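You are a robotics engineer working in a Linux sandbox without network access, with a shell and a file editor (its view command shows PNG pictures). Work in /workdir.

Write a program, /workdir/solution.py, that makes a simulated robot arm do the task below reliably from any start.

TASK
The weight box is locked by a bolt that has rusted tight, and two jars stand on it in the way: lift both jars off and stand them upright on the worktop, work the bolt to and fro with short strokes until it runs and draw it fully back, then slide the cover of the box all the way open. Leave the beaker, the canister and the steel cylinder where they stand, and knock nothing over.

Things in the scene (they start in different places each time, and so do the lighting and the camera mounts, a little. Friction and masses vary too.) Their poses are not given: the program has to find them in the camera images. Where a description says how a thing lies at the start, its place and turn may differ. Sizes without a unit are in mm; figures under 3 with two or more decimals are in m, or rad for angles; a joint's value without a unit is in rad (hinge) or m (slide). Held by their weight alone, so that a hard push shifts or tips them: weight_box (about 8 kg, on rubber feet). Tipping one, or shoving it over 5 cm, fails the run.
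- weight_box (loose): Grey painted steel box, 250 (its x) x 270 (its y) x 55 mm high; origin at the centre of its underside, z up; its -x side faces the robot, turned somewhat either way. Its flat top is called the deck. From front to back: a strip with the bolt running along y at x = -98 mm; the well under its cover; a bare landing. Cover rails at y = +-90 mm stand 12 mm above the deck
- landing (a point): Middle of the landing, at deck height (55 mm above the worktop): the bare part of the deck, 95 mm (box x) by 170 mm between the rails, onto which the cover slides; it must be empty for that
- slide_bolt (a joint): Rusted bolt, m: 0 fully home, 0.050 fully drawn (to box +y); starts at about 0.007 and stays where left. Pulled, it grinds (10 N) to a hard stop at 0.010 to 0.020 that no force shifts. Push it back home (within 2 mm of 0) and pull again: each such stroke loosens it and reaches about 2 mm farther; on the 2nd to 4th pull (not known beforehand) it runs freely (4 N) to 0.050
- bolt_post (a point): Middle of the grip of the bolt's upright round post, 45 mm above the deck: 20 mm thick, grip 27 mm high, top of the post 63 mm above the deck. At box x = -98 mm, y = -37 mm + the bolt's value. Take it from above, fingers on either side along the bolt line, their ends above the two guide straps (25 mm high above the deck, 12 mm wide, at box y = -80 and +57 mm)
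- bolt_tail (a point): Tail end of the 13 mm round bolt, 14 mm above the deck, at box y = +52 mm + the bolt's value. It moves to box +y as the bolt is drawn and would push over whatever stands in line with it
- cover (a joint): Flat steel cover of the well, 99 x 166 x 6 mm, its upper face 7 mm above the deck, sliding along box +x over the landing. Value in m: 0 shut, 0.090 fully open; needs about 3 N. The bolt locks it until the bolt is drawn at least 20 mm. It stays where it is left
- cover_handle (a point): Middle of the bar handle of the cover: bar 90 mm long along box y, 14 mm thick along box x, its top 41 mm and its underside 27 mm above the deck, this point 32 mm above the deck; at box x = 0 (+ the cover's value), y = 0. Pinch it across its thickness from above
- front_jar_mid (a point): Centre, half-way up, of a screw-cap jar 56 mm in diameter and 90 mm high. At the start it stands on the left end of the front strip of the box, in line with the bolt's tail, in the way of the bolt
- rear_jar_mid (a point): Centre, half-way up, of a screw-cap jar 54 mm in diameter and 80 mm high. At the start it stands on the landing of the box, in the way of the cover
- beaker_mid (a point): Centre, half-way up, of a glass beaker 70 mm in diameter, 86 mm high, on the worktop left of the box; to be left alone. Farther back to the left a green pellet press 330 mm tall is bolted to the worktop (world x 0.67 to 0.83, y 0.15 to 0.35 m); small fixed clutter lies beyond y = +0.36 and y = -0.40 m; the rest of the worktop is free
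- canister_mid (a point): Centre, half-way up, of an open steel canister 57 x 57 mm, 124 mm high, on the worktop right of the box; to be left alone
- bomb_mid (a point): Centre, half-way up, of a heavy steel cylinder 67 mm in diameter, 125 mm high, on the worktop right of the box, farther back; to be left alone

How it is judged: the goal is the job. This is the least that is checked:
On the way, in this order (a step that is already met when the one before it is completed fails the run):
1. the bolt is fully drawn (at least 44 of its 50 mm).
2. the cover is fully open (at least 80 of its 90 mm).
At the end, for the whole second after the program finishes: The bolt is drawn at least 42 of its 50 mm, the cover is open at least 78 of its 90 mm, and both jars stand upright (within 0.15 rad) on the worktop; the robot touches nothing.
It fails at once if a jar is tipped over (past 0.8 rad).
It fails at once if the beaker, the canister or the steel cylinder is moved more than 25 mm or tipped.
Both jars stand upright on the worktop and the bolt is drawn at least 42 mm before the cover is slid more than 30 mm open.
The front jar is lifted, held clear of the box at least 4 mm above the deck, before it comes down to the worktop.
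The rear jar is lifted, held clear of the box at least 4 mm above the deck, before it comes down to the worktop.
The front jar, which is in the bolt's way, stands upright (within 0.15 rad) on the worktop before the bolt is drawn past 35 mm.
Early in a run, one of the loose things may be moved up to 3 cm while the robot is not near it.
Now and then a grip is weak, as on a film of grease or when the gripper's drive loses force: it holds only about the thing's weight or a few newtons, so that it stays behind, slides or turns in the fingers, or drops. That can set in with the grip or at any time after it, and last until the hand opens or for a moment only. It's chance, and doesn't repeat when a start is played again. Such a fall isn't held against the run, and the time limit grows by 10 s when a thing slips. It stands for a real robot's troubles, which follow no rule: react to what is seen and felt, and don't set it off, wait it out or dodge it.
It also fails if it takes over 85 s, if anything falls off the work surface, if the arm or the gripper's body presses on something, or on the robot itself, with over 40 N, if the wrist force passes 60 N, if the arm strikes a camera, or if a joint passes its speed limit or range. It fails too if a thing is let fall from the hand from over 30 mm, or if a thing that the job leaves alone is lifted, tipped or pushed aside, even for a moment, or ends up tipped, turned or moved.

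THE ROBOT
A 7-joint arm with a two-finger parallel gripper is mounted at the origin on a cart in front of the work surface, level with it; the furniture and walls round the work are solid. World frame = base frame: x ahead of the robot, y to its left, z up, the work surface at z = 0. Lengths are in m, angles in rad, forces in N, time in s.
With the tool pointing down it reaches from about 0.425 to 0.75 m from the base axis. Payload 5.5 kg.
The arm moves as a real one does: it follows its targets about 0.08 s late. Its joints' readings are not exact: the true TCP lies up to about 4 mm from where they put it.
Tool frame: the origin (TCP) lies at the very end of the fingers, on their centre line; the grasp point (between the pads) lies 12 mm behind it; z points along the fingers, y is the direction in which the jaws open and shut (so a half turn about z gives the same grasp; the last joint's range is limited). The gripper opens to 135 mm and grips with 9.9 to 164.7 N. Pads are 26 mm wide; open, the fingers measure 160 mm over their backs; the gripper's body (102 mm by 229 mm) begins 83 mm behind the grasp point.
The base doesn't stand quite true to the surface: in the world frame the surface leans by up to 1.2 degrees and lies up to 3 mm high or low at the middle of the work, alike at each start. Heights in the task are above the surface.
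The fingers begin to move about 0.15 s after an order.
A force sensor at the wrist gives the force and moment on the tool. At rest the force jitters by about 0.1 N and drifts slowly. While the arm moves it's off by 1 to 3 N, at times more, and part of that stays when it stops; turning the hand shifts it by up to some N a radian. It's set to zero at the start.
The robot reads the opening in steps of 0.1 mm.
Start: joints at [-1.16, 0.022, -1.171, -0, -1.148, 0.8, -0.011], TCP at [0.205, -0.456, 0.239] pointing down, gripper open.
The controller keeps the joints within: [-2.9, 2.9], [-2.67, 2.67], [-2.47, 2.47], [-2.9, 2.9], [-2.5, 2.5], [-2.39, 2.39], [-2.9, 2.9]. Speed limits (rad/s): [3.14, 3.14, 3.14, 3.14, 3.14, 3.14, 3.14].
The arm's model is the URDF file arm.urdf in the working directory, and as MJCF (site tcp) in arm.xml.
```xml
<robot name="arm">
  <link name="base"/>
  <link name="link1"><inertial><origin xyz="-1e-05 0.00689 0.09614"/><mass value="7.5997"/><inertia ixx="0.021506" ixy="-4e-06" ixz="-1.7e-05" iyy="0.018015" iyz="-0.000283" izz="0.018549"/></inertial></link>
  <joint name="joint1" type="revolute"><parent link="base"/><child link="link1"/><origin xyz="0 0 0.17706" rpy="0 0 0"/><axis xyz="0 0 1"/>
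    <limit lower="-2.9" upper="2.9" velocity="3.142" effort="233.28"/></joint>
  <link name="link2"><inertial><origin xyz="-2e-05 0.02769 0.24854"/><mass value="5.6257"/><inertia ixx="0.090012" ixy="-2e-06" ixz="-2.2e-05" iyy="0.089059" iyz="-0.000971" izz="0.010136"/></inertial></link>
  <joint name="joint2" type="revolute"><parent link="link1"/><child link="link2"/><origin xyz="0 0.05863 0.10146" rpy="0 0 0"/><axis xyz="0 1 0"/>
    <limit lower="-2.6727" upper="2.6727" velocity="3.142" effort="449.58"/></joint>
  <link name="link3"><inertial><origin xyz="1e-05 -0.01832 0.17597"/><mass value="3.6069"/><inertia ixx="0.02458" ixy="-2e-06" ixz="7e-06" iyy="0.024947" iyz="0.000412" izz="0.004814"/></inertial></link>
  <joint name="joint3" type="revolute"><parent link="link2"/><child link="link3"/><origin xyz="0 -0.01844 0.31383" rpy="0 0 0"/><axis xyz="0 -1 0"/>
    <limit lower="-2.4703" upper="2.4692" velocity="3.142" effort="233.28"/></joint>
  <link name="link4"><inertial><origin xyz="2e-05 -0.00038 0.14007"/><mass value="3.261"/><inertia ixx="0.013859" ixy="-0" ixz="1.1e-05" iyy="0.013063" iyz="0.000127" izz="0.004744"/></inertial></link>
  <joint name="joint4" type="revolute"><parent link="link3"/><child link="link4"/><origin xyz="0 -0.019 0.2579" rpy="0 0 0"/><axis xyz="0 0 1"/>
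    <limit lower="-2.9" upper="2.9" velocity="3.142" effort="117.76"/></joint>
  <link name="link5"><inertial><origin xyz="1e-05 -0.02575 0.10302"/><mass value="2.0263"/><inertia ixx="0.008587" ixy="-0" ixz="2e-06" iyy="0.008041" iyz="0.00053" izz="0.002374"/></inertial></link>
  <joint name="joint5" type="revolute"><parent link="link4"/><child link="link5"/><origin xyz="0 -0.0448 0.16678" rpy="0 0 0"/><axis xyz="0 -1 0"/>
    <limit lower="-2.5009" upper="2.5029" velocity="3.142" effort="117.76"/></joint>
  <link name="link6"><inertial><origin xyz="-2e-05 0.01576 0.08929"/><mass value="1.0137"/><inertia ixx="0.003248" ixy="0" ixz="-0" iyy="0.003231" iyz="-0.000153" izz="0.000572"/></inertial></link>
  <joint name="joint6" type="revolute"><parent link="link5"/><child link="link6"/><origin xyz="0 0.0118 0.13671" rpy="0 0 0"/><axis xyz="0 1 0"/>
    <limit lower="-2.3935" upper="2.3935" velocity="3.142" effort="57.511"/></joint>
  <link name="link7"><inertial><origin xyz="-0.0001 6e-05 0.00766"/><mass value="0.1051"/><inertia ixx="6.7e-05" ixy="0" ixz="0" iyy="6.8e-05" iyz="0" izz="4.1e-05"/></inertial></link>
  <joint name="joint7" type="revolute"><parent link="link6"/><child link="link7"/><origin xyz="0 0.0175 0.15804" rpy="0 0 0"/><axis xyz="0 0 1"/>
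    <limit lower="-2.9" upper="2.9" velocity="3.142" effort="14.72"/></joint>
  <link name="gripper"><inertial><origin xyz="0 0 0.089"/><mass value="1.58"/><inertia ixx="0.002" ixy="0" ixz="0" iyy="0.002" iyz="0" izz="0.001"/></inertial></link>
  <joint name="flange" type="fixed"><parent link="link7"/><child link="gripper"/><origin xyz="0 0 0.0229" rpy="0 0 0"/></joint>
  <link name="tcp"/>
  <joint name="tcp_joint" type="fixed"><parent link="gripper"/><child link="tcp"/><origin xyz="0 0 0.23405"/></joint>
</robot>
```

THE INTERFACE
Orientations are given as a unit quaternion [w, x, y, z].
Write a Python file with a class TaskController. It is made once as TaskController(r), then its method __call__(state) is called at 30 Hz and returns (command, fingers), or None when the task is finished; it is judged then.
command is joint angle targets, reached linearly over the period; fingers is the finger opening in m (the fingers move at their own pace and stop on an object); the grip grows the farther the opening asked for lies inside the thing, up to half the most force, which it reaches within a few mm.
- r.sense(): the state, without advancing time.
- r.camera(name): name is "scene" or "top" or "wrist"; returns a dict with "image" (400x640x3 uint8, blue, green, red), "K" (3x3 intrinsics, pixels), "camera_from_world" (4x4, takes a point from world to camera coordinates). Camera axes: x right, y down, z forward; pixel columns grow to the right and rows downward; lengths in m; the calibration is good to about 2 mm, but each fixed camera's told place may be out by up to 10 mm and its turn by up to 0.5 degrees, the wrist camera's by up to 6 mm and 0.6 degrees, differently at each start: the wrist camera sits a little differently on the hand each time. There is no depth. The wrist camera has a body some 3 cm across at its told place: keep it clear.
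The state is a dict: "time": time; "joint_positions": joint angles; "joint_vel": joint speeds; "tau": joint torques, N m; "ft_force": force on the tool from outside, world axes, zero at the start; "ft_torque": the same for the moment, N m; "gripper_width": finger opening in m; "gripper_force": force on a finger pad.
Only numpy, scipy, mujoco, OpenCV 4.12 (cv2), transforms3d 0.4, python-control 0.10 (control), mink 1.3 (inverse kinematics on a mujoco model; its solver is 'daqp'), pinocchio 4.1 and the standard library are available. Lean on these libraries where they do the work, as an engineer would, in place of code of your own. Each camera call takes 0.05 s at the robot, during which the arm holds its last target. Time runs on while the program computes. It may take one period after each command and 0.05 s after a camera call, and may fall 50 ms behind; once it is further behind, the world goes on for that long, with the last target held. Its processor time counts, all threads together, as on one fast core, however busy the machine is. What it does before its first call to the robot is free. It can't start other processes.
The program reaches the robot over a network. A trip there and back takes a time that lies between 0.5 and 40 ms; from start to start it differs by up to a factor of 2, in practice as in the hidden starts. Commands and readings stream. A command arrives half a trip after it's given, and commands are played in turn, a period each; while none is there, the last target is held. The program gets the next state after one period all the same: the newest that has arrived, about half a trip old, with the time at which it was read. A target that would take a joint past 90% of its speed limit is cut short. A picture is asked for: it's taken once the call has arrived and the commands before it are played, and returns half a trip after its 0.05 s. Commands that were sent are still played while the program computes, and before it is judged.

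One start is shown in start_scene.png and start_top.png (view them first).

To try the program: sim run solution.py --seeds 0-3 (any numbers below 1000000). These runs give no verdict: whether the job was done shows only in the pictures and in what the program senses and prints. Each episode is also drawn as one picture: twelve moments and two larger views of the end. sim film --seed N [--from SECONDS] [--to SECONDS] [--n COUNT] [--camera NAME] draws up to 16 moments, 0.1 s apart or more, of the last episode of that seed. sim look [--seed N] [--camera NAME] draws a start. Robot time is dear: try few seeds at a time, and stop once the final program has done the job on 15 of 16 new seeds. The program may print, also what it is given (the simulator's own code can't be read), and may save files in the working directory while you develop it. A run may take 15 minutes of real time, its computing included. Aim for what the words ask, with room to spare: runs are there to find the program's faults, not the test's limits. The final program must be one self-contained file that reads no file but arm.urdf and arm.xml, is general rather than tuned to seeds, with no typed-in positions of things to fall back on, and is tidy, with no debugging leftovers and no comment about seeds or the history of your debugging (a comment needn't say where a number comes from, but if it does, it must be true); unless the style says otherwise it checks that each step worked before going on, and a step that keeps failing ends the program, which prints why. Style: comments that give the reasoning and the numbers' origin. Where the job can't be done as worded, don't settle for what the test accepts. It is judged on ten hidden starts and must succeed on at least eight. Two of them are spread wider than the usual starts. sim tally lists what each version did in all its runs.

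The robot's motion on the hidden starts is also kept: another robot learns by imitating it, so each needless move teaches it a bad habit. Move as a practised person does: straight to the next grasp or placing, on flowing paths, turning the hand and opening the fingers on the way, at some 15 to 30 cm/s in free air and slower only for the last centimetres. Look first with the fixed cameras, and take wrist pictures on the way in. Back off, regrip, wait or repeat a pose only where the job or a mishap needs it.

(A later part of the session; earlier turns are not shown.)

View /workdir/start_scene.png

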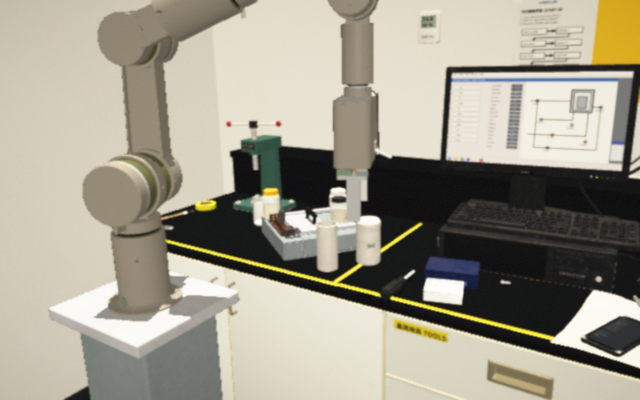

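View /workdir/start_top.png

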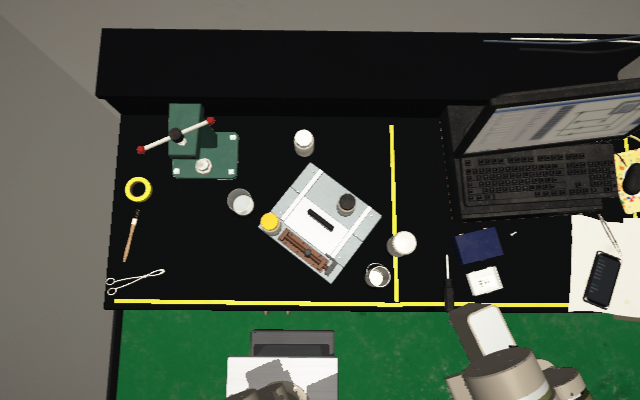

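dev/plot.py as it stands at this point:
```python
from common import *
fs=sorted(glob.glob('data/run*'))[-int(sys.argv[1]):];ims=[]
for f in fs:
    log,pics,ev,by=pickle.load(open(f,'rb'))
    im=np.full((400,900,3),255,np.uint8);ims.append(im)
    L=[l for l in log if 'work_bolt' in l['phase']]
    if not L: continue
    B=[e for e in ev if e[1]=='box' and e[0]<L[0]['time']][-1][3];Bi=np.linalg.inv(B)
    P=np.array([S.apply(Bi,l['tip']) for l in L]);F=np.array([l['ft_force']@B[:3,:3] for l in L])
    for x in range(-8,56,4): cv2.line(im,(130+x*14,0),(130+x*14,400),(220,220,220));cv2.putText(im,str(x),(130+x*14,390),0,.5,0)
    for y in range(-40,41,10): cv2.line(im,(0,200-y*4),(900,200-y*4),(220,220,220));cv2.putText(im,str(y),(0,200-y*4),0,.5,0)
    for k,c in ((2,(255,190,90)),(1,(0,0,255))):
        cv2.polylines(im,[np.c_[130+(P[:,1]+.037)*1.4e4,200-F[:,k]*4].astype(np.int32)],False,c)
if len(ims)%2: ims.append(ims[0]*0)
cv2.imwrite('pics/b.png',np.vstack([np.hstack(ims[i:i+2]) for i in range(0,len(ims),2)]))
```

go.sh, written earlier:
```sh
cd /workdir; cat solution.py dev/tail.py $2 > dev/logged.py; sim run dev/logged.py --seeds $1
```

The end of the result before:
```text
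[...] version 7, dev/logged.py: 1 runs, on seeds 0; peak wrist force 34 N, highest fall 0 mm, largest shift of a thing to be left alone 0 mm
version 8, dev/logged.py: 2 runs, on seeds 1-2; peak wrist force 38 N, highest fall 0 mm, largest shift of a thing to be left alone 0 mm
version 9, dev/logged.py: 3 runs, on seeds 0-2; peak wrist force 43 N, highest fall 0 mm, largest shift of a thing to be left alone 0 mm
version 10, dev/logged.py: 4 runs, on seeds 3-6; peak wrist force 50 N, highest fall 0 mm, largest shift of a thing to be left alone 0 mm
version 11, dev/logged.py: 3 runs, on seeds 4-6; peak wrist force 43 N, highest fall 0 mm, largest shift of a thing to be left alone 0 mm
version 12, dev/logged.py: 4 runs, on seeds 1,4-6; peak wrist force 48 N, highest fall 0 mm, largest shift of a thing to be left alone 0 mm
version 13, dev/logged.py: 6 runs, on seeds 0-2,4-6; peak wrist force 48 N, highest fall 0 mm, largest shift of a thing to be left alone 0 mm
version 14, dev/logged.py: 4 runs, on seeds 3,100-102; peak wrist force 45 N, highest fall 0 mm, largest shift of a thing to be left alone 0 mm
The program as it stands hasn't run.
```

```bash
cd /workdir && cat -n solution.py | sed -n 900,1100p; python dev/plot.py 4
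```

View /workdir/pics/b.png

```text
   900	                yield from self.follow()
   901	            yield from self.let_go(max(self.width + 0.004, opening))
   902	            yield from self.back_off(top, 0.0)
   903	            if done:
   904	                return
   905	        raise Failure(f"no hold on the {what}")
   906	
   907	    def pinch(self, thickness, squeeze):
   908	        """Close on a part that may not give way, letting the hand centre itself on it instead.
   909	
   910	        The pads push the part with their faces, so a light grip of about 10 N is enough; a firm
   911	        one would hand the arm's joint friction on to the box as side loads.
   912	        Returns the force sensor's reading at rest, or None if the part is not between the pads.
   913	        """
   914	        self.fingers = thickness + 0.006
   915	        yield from self.follow()
   916	        yield from self.wait(0.13)
   917	        bias, jaws = self.force.copy(), self.tool[:3, 1]
   918	        for _ in range(45):
   919	            self.fingers = max(self.fingers - 0.04 * DT, thickness - squeeze)
   920	            along = (self.force - bias) @ jaws
   921	            self.path.pose[:3] += 0.0006 * (along - np.clip(along, -2, 2)) * jaws * DT
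   922	            yield
   923	            if self.state["gripper_force"] > 3 and self.width < thickness + 0.0005:
   924	                return bias
   925	        return None
   926	
   927	    def grip_lost(self, thickness):
   928	        """The part has forced the fingers apart, or has left them."""
   929	        return self.width > thickness + 0.003 or self.state["gripper_force"] < 0.5
   930	
   931	    def drawn(self, tip=None):
   932	        """The bolt's value, from the place of the fingers that hold its post."""
   933	        return apply(np.linalg.inv(self.box), self.tip if tip is None else tip)[1] - POST_HOME[1]
   934	
   935	    def work_bolt(self, bias):
   936	        """Pull to the stop and push home until the bolt runs right back; False if the grip fails.
   937	
   938	        The force record shows grinding over the last 4 to 5 mm of each stroke, both ways. Met
   939	        slowly, its start catches and holds more than the box's feet do; met briskly and followed
   940	        through, it seldom does. So the strokes are brisk, and brisker after one that has caught.
   941	        """
   942	        speed, first_place = 0.08, self.box[:2, 3]
   943	        for _ in range(20):  # 7 should do, as it runs on the 4th pull at the latest
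   944	            sign = -1 if self.pushing_home else 1
   945	            yield from self.stroke(sign, speed, bias)
   946	            # If the fingers were forced apart, the post lies against the one that pushed it.
   947	            self.bolt = self.drawn() - sign * max(self.width - POST_THICK, 0) / 2
   948	            if self.grip_lost(POST_THICK):
   949	                return False
   950	            if self.bolt > BOLT_TRAVEL - 0.003:
   951	                return True
   952	            if self.pushing_home:
   953	                # The box can give way instead of the bolt, so only a picture shows that it is home.
   954	                yield
   955	                view, tool = self.wrist_view()
   956	                if self.see_box(view) and self.drawn(tool[:3, 3]) > 0.003:
   957	                    print(f"the bolt caught on its way home at {self.state['time']:.1f} s")
   958	                    speed = min(speed + 0.02, 0.12)
   959	                if np.linalg.norm(self.box[:2, 3] - first_place) > 0.025:
   960	                    raise Failure("the box gives way before the bolt does")
   961	            # No rusty stop lies beyond 26 mm (20, and 2 more a stroke): past them, only pull.
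   962	            self.pushing_home = not self.pushing_home and self.bolt < 0.032
   963	        raise Failure("the bolt does not come free")
   964	
   965	    def stroke(self, sign, speed, bias):
   966	        """Pull the bolt (sign 1) or push it (-1) until it meets a stop.
   967	
   968	        The hand runs some 10 mm behind its target at this speed and stops too late to go by force.
   969	        So the target runs to a few mm past the stop (home, or 20 mm at first), which bounds the
   970	        force, and creeps on from there. A bolt that turns out to be free is taken on to its end.
   971	        """
   972	        accel, start = 1.2, self.drawn()
   973	        brisk = (0.020 - start if sign > 0 else start) + 0.06 * speed - speed ** 2 / (2 * accel)
   974	        ticks_since = 0
   975	
   976	        def pace(s):
   977	            nonlocal ticks_since
   978	            if s < brisk:
   979	                return speed
   980	            ticks_since += 1
   981	            runs_free = sign > 0 and self.drawn() > 0.024 and start + s < BOLT_TRAVEL - 0.002
   982	            return 0.08 if runs_free else CREEP
   983	
   984	        def stopped(resistance):
   985	            # 18 N is well over the grinding, once the hand has had 0.15 s to slow down.
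   986	            firm = 12 if self.drawn() > BOLT_TRAVEL - 0.003 else 18
   987	            return (ticks_since * DT > 0.15 and resistance > firm) or self.grip_lost(POST_THICK)
   988	
   989	        limit = (BOLT_TRAVEL - start if sign > 0 else start) + 0.015
   990	        yield from self.slide(sign * self.box[:3, 1], limit, pace, stopped, bias, LEAN, accel)
   991	
   992	    def slide_cover(self, bias):
   993	        """Slide the cover to its far stop; False if the hand is stopped or loses it short of that."""
   994	        left = COVER_TRAVEL - self.cover
   995	        # It needs 3 N, so 14 N is its stop, and still too little to shift the box.
   996	        yield from self.slide(self.box[:3, 0], left + 0.014,
   997	                              lambda s: min(0.12, 0.03 + 6 * s) if s < left - 0.010 else CREEP,
   998	                              lambda f: f > 14 or self.grip_lost(BAR_THICK), bias)
   999	        self.cover = apply(np.linalg.inv(self.box), self.tip)[0] - max(self.width - BAR_THICK, 0) / 2
  1000	        return self.cover > COVER_TRAVEL - 0.004
```

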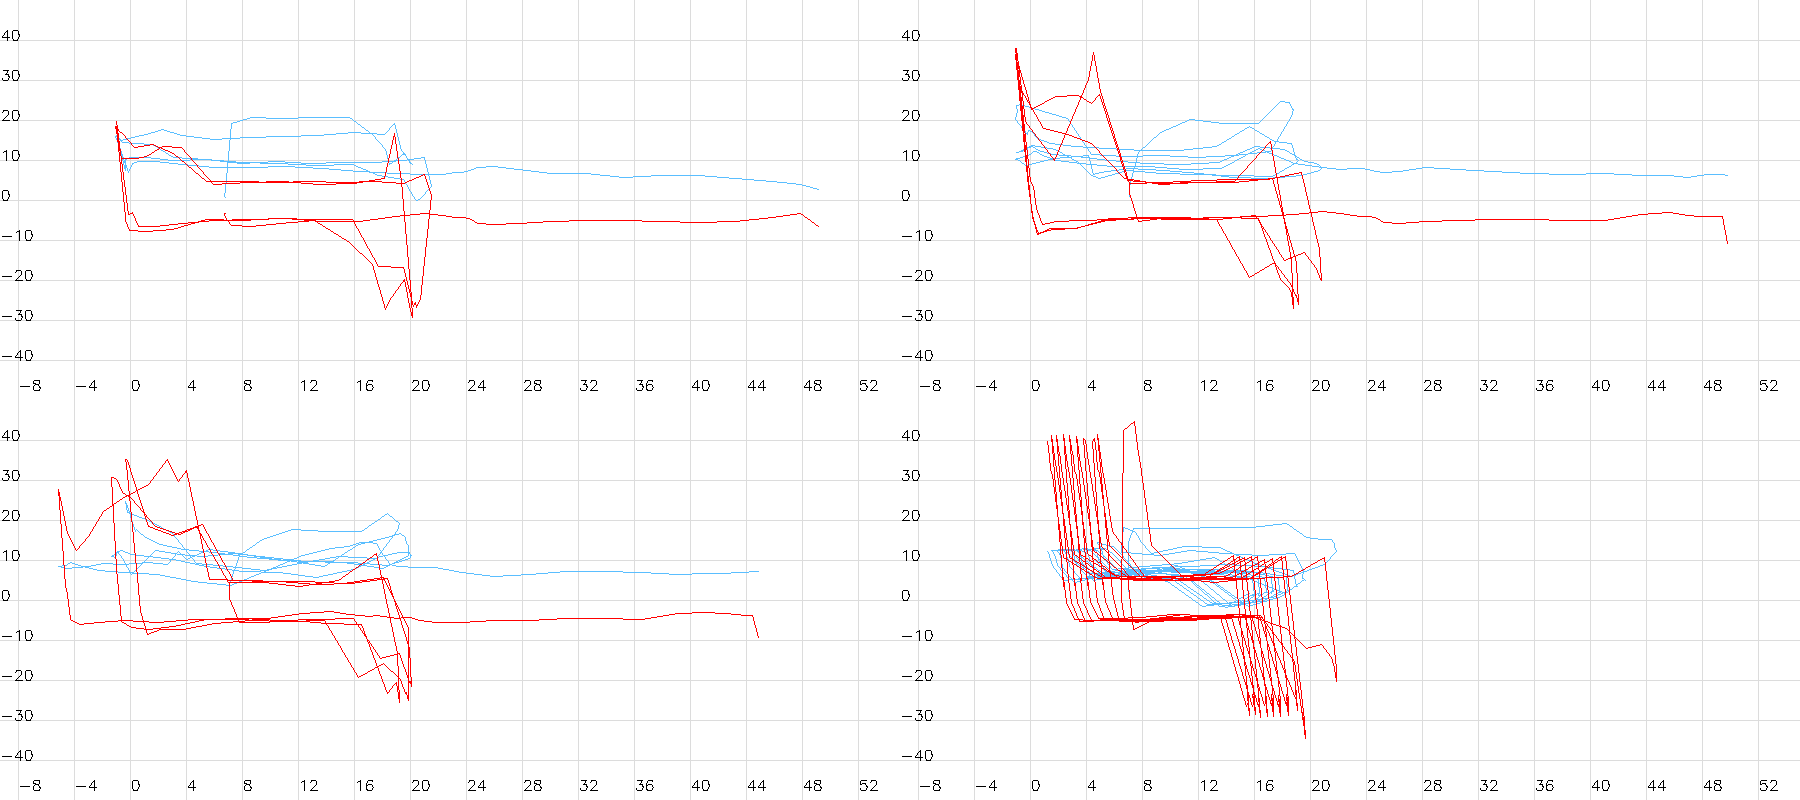

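```bash
cd /workdir && ls data/run* | wc -l; cat dev/common.py; cat > dev/plot2.py <<'E'
from common import *
fs=sorted(glob.glob('data/run*'));ims=[]
a,b=int(sys.argv[1]),int(sys.argv[2])
for n,f in list(enumerate(fs))[a:b]:
    d=pickle.load(open(f,'rb'));log,pics,ev=d[:3]
    L=[l for l in log if 'bolt' in l.get('phase','')]
    if len(L)<10: continue
    im=np.full((300,620,3),255,np.uint8);ims.append(im)
    try: B=[e for e in ev if e[1]=='box' and e[0]<L[0]['time']+.01][-1][3]
    except Exception as e: continue
    Bi=np.linalg.inv(B)
    P=np.array([S.apply(Bi,l['tip']) for l in L]);F=np.array([l['ft_force']@B[:3,:3] for l in L])
    for x in range(-8,30,4): cv2.line(im,(150+x*16,0),(150+x*16,400),(220,220,220));cv2.putText(im,str(x),(150+x*16,295),0,.4,0)
    for y in range(-40,41,10): cv2.line(im,(0,150-y*3),(900,150-y*3),(220,220,220));cv2.putText(im,str(y),(0,150-y*3),0,.4,0)
    cv2.putText(im,'#%d'%n,(560,20),0,.6,0)
    pts=np.c_[150+(P[:,1]+.037)*1.6e4,150-F[:,1]*3].astype(np.int32)
    cols=[(0,0,255),(0,160,0),(255,0,0),(0,0,0),(200,0,200),(0,160,200)];k=0;hi=False
    for i in range(len(pts)-1):
        y=P[i,1]+.037
        if y>.014: hi=True
        if hi and y<.012 and F[i,1]>0: low=True
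        if hi and y<.010 and F[i,1]<0: hi=False;k+=1
        cv2.line(im,tuple(map(int,pts[i])),tuple(map(int,pts[i+1])),cols[k%6]);cv2.circle(im,tuple(map(int,pts[i])),1,cols[k%6],-1)
while len(ims)%3: ims.append(ims[0]*0)
cv2.imwrite('pics/b.png',np.vstack([np.hstack(ims[i:i+3]) for i in range(0,len(ims),3)]))
E
python dev/plot2.py 0 18; cp pics/b.png pics/c.png; python dev/plot2.py 18 33
```

View /workdir/pics/c.png

View /workdir/pics/b.png

```text
31
import sys,pickle,glob,time,cv2,numpy as np
sys.path.insert(0,'/workdir')
import solution as S
np.set_printoptions(precision=1,suppress=True,linewidth=170)
arm=S.Arm()
def show(T): return np.r_[T[:3,3]*1e3,np.degrees([T[0,2],T[1,2],np.arctan2(T[1,0],T[0,0])])]
def dots(im,v,P,col,z):
    for a in v.pixels(P): cv2.circle(im,tuple(((a+.5)*z).astype(int).tolist()),1,col,-1)
```

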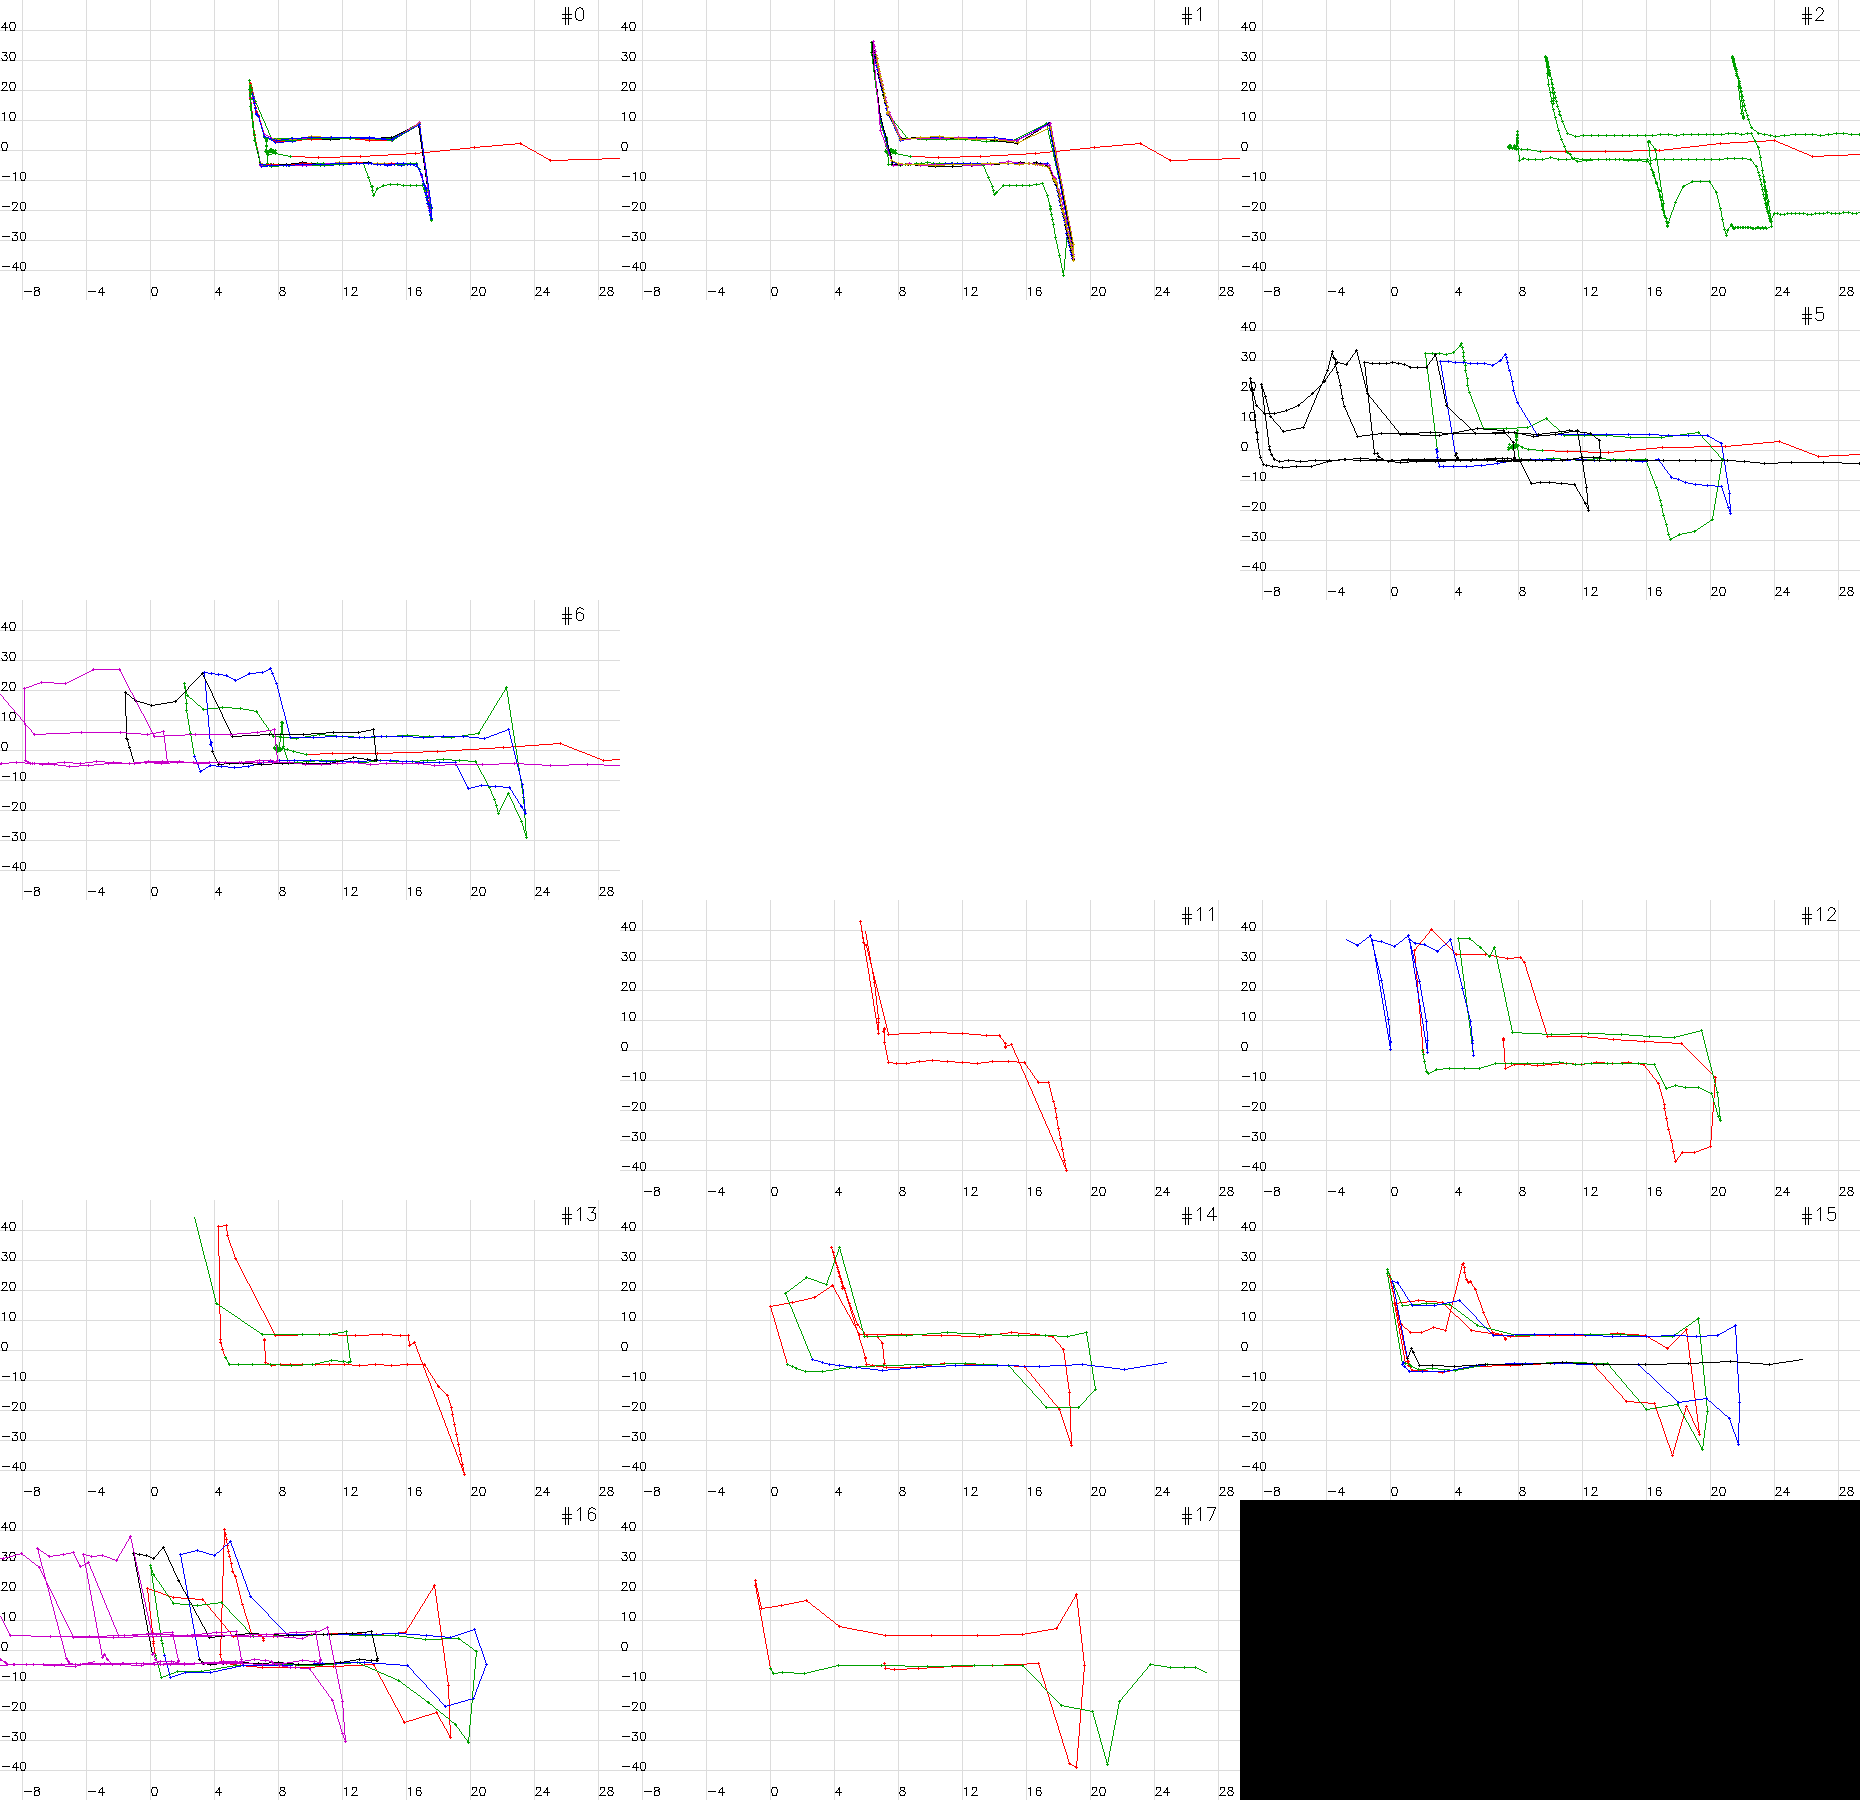

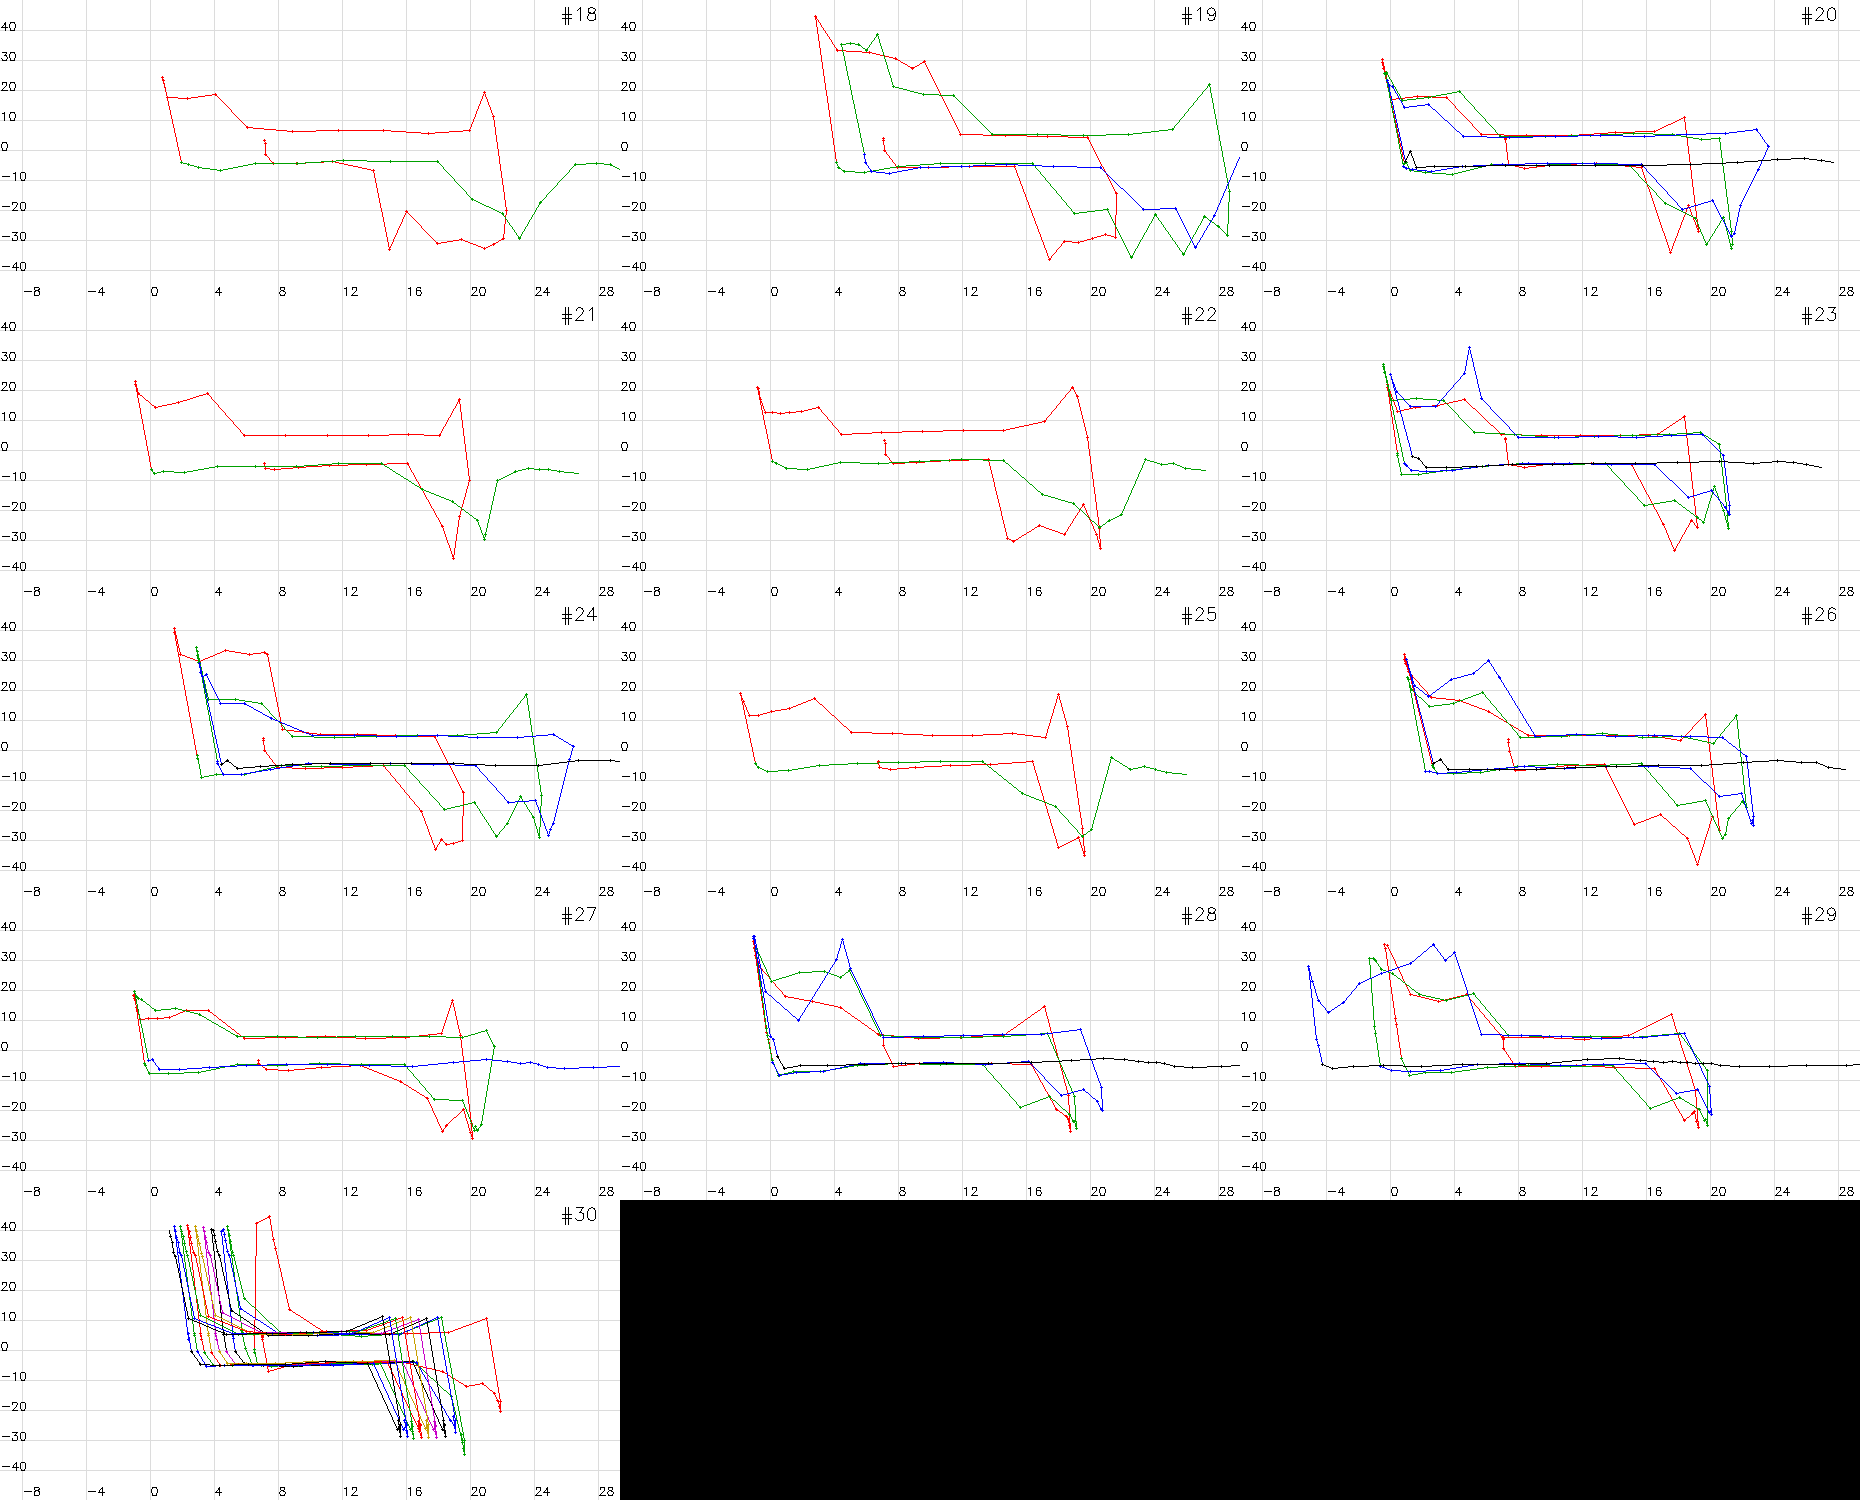

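```bash
cd /workdir && cat > dev/x2.py <<'E'
class TaskController(TaskController):
    def clear_jar(s,*a):
        return
        yield
    def work_bolt(s,bias):
        s.see_box(s.wrist_view()[0]); y=s.box[:3,1]; yield
        print('start',s.drawn())
        yield from s.slide(y,.02,lambda g:.02,lambda f:f>19,bias,LEAN)
        print('stop',s.drawn(),s.state['time'])
        yield from s.slide(-y,.03,lambda g:.04 if g<.008 else .012,lambda f:f>8,bias,LEAN)
        print('met',s.drawn(),s.state['time'])
        for want,lean,T in ((22,14,2.5),(30,22,2.5)):
            for i in range(int(T*30)):
                f=s.force-bias
                s.path.pose[:3]+=(-y*np.clip(.0006*(want-f@y),-.012,.012)+UP*np.clip(.0005*(f[2]-lean),-.01,.01))*DT
                if i%8==0: print(round(s.state['time'],2),round(s.drawn()*1e3,2),(f@s.box[:3,:3]).round(1))
                yield
        s.halt(y); yield from s.wait(.4)
        v,t=s.wrist_view(); s.see_box(v); print('rest',s.drawn(t[:3,3]))
        raise Failure('probe')
E
bash dev/go.sh 100,0 dev/x2.py
```

```text
seed 100: ran (11.79 s)
  peaks (forces smoothed over 0.04 s; joint_speed as a share of its limit): {'wrist_N': 38.29, 'joint_speed': 0.22}
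  printed:
    start 0.00781164352147528
    stop 0.018577312516722753 4.0083
    met 0.00579193499512836 5.0083
    5.01 5.79 [ 4.4  9.5 12.2]
    5.28 5.92 [ 0.5  0.4 13.7]
    5.54 5.5 [ 6.  13.2 12.2]
    5.81 5.36 [ 4.9 16.  16. ]
    6.08 5.25 [ 5.6 18.6 14.8]
    6.34 5.19 [ 6.  20.  14.5]
    6.61 5.16 [ 6.2 20.9 14.5]
    6.88 5.14 [ 6.3 21.4 14.2]
    7.14 5.13 [ 6.3 21.6 14.2]
    7.41 5.12 [ 6.3 21.8 14.2]
    7.51 5.12 [ 6.4 21.9 14.3]
    7.78 4.98 [ 5.  25.3 21.2]
    8.04 4.91 [ 6.3 27.  21. ]
    8.31 4.85 [ 5.1 28.7 22.8]
    8.57 4.84 [ 5.8 29.1 21.5]
    8.84 4.82 [ 5.8 29.4 22.7]
    9.11 4.81 [ 5.9 29.7 22.9]
    9.38 4.81 [ 6.  29.8 22.9]
    9.64 4.81 [ 6.1 29.9 22.9]
    9.91 4.8 [ 6.1 30.  22.9]
    rest 0.007408104502439915
    stopped at 10.4 s: probe
seed 0: ran (11.65 s)
  peaks (forces smoothed over 0.04 s; joint_speed as a share of its limit): {'wrist_N': 37.33, 'joint_speed': 0.21}
  printed:
    start 0.007706265181574558
    stop 0.018037546336376727 4.2
    met 0.007120559421647375 4.8667
    4.87 7.12 [-7.6 10.2 19.1]
    5.13 7.02 [-6.9  8.2 14.3]
    5.4 6.87 [-8.  13.6 14.4]
    5.67 6.73 [-6.  18.   4.3]
    5.93 6.61 [-3.7 20.4 12.2]
    6.2 6.57 [-3.4 21.2 13.7]
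    6.47 6.55 [-3.4 21.6 14.2]
    6.73 6.54 [-3.3 21.8 14.2]
    7.0 6.54 [-3.5 22.  14.2]
    7.27 6.53 [-3.5 21.9 14.1]
    7.37 6.54 [-3.5 22.  14.1]
    7.63 6.4 [-1.4 25.3 21.1]
    7.9 6.31 [-4.  27.6 21.7]
    8.17 6.26 [-4.6 28.4 22.6]
    8.43 6.24 [-3.9 29.1 22.2]
    8.7 6.22 [-3.7 29.6 22. ]
    8.97 6.21 [-3.7 29.8 22.1]
    9.23 6.21 [-3.7 29.9 22.1]
    9.5 6.2 [-3.7 29.9 22.1]
    9.77 6.21 [-3.7 29.9 22.2]
    rest 0.008042001310596354
    stopped at 10.3 s: probe
seed 0 drawn, picture: /workdir/pics/film_37_0.png
seed 100 drawn, picture: /workdir/pics/film_37_100.png
2 run
```

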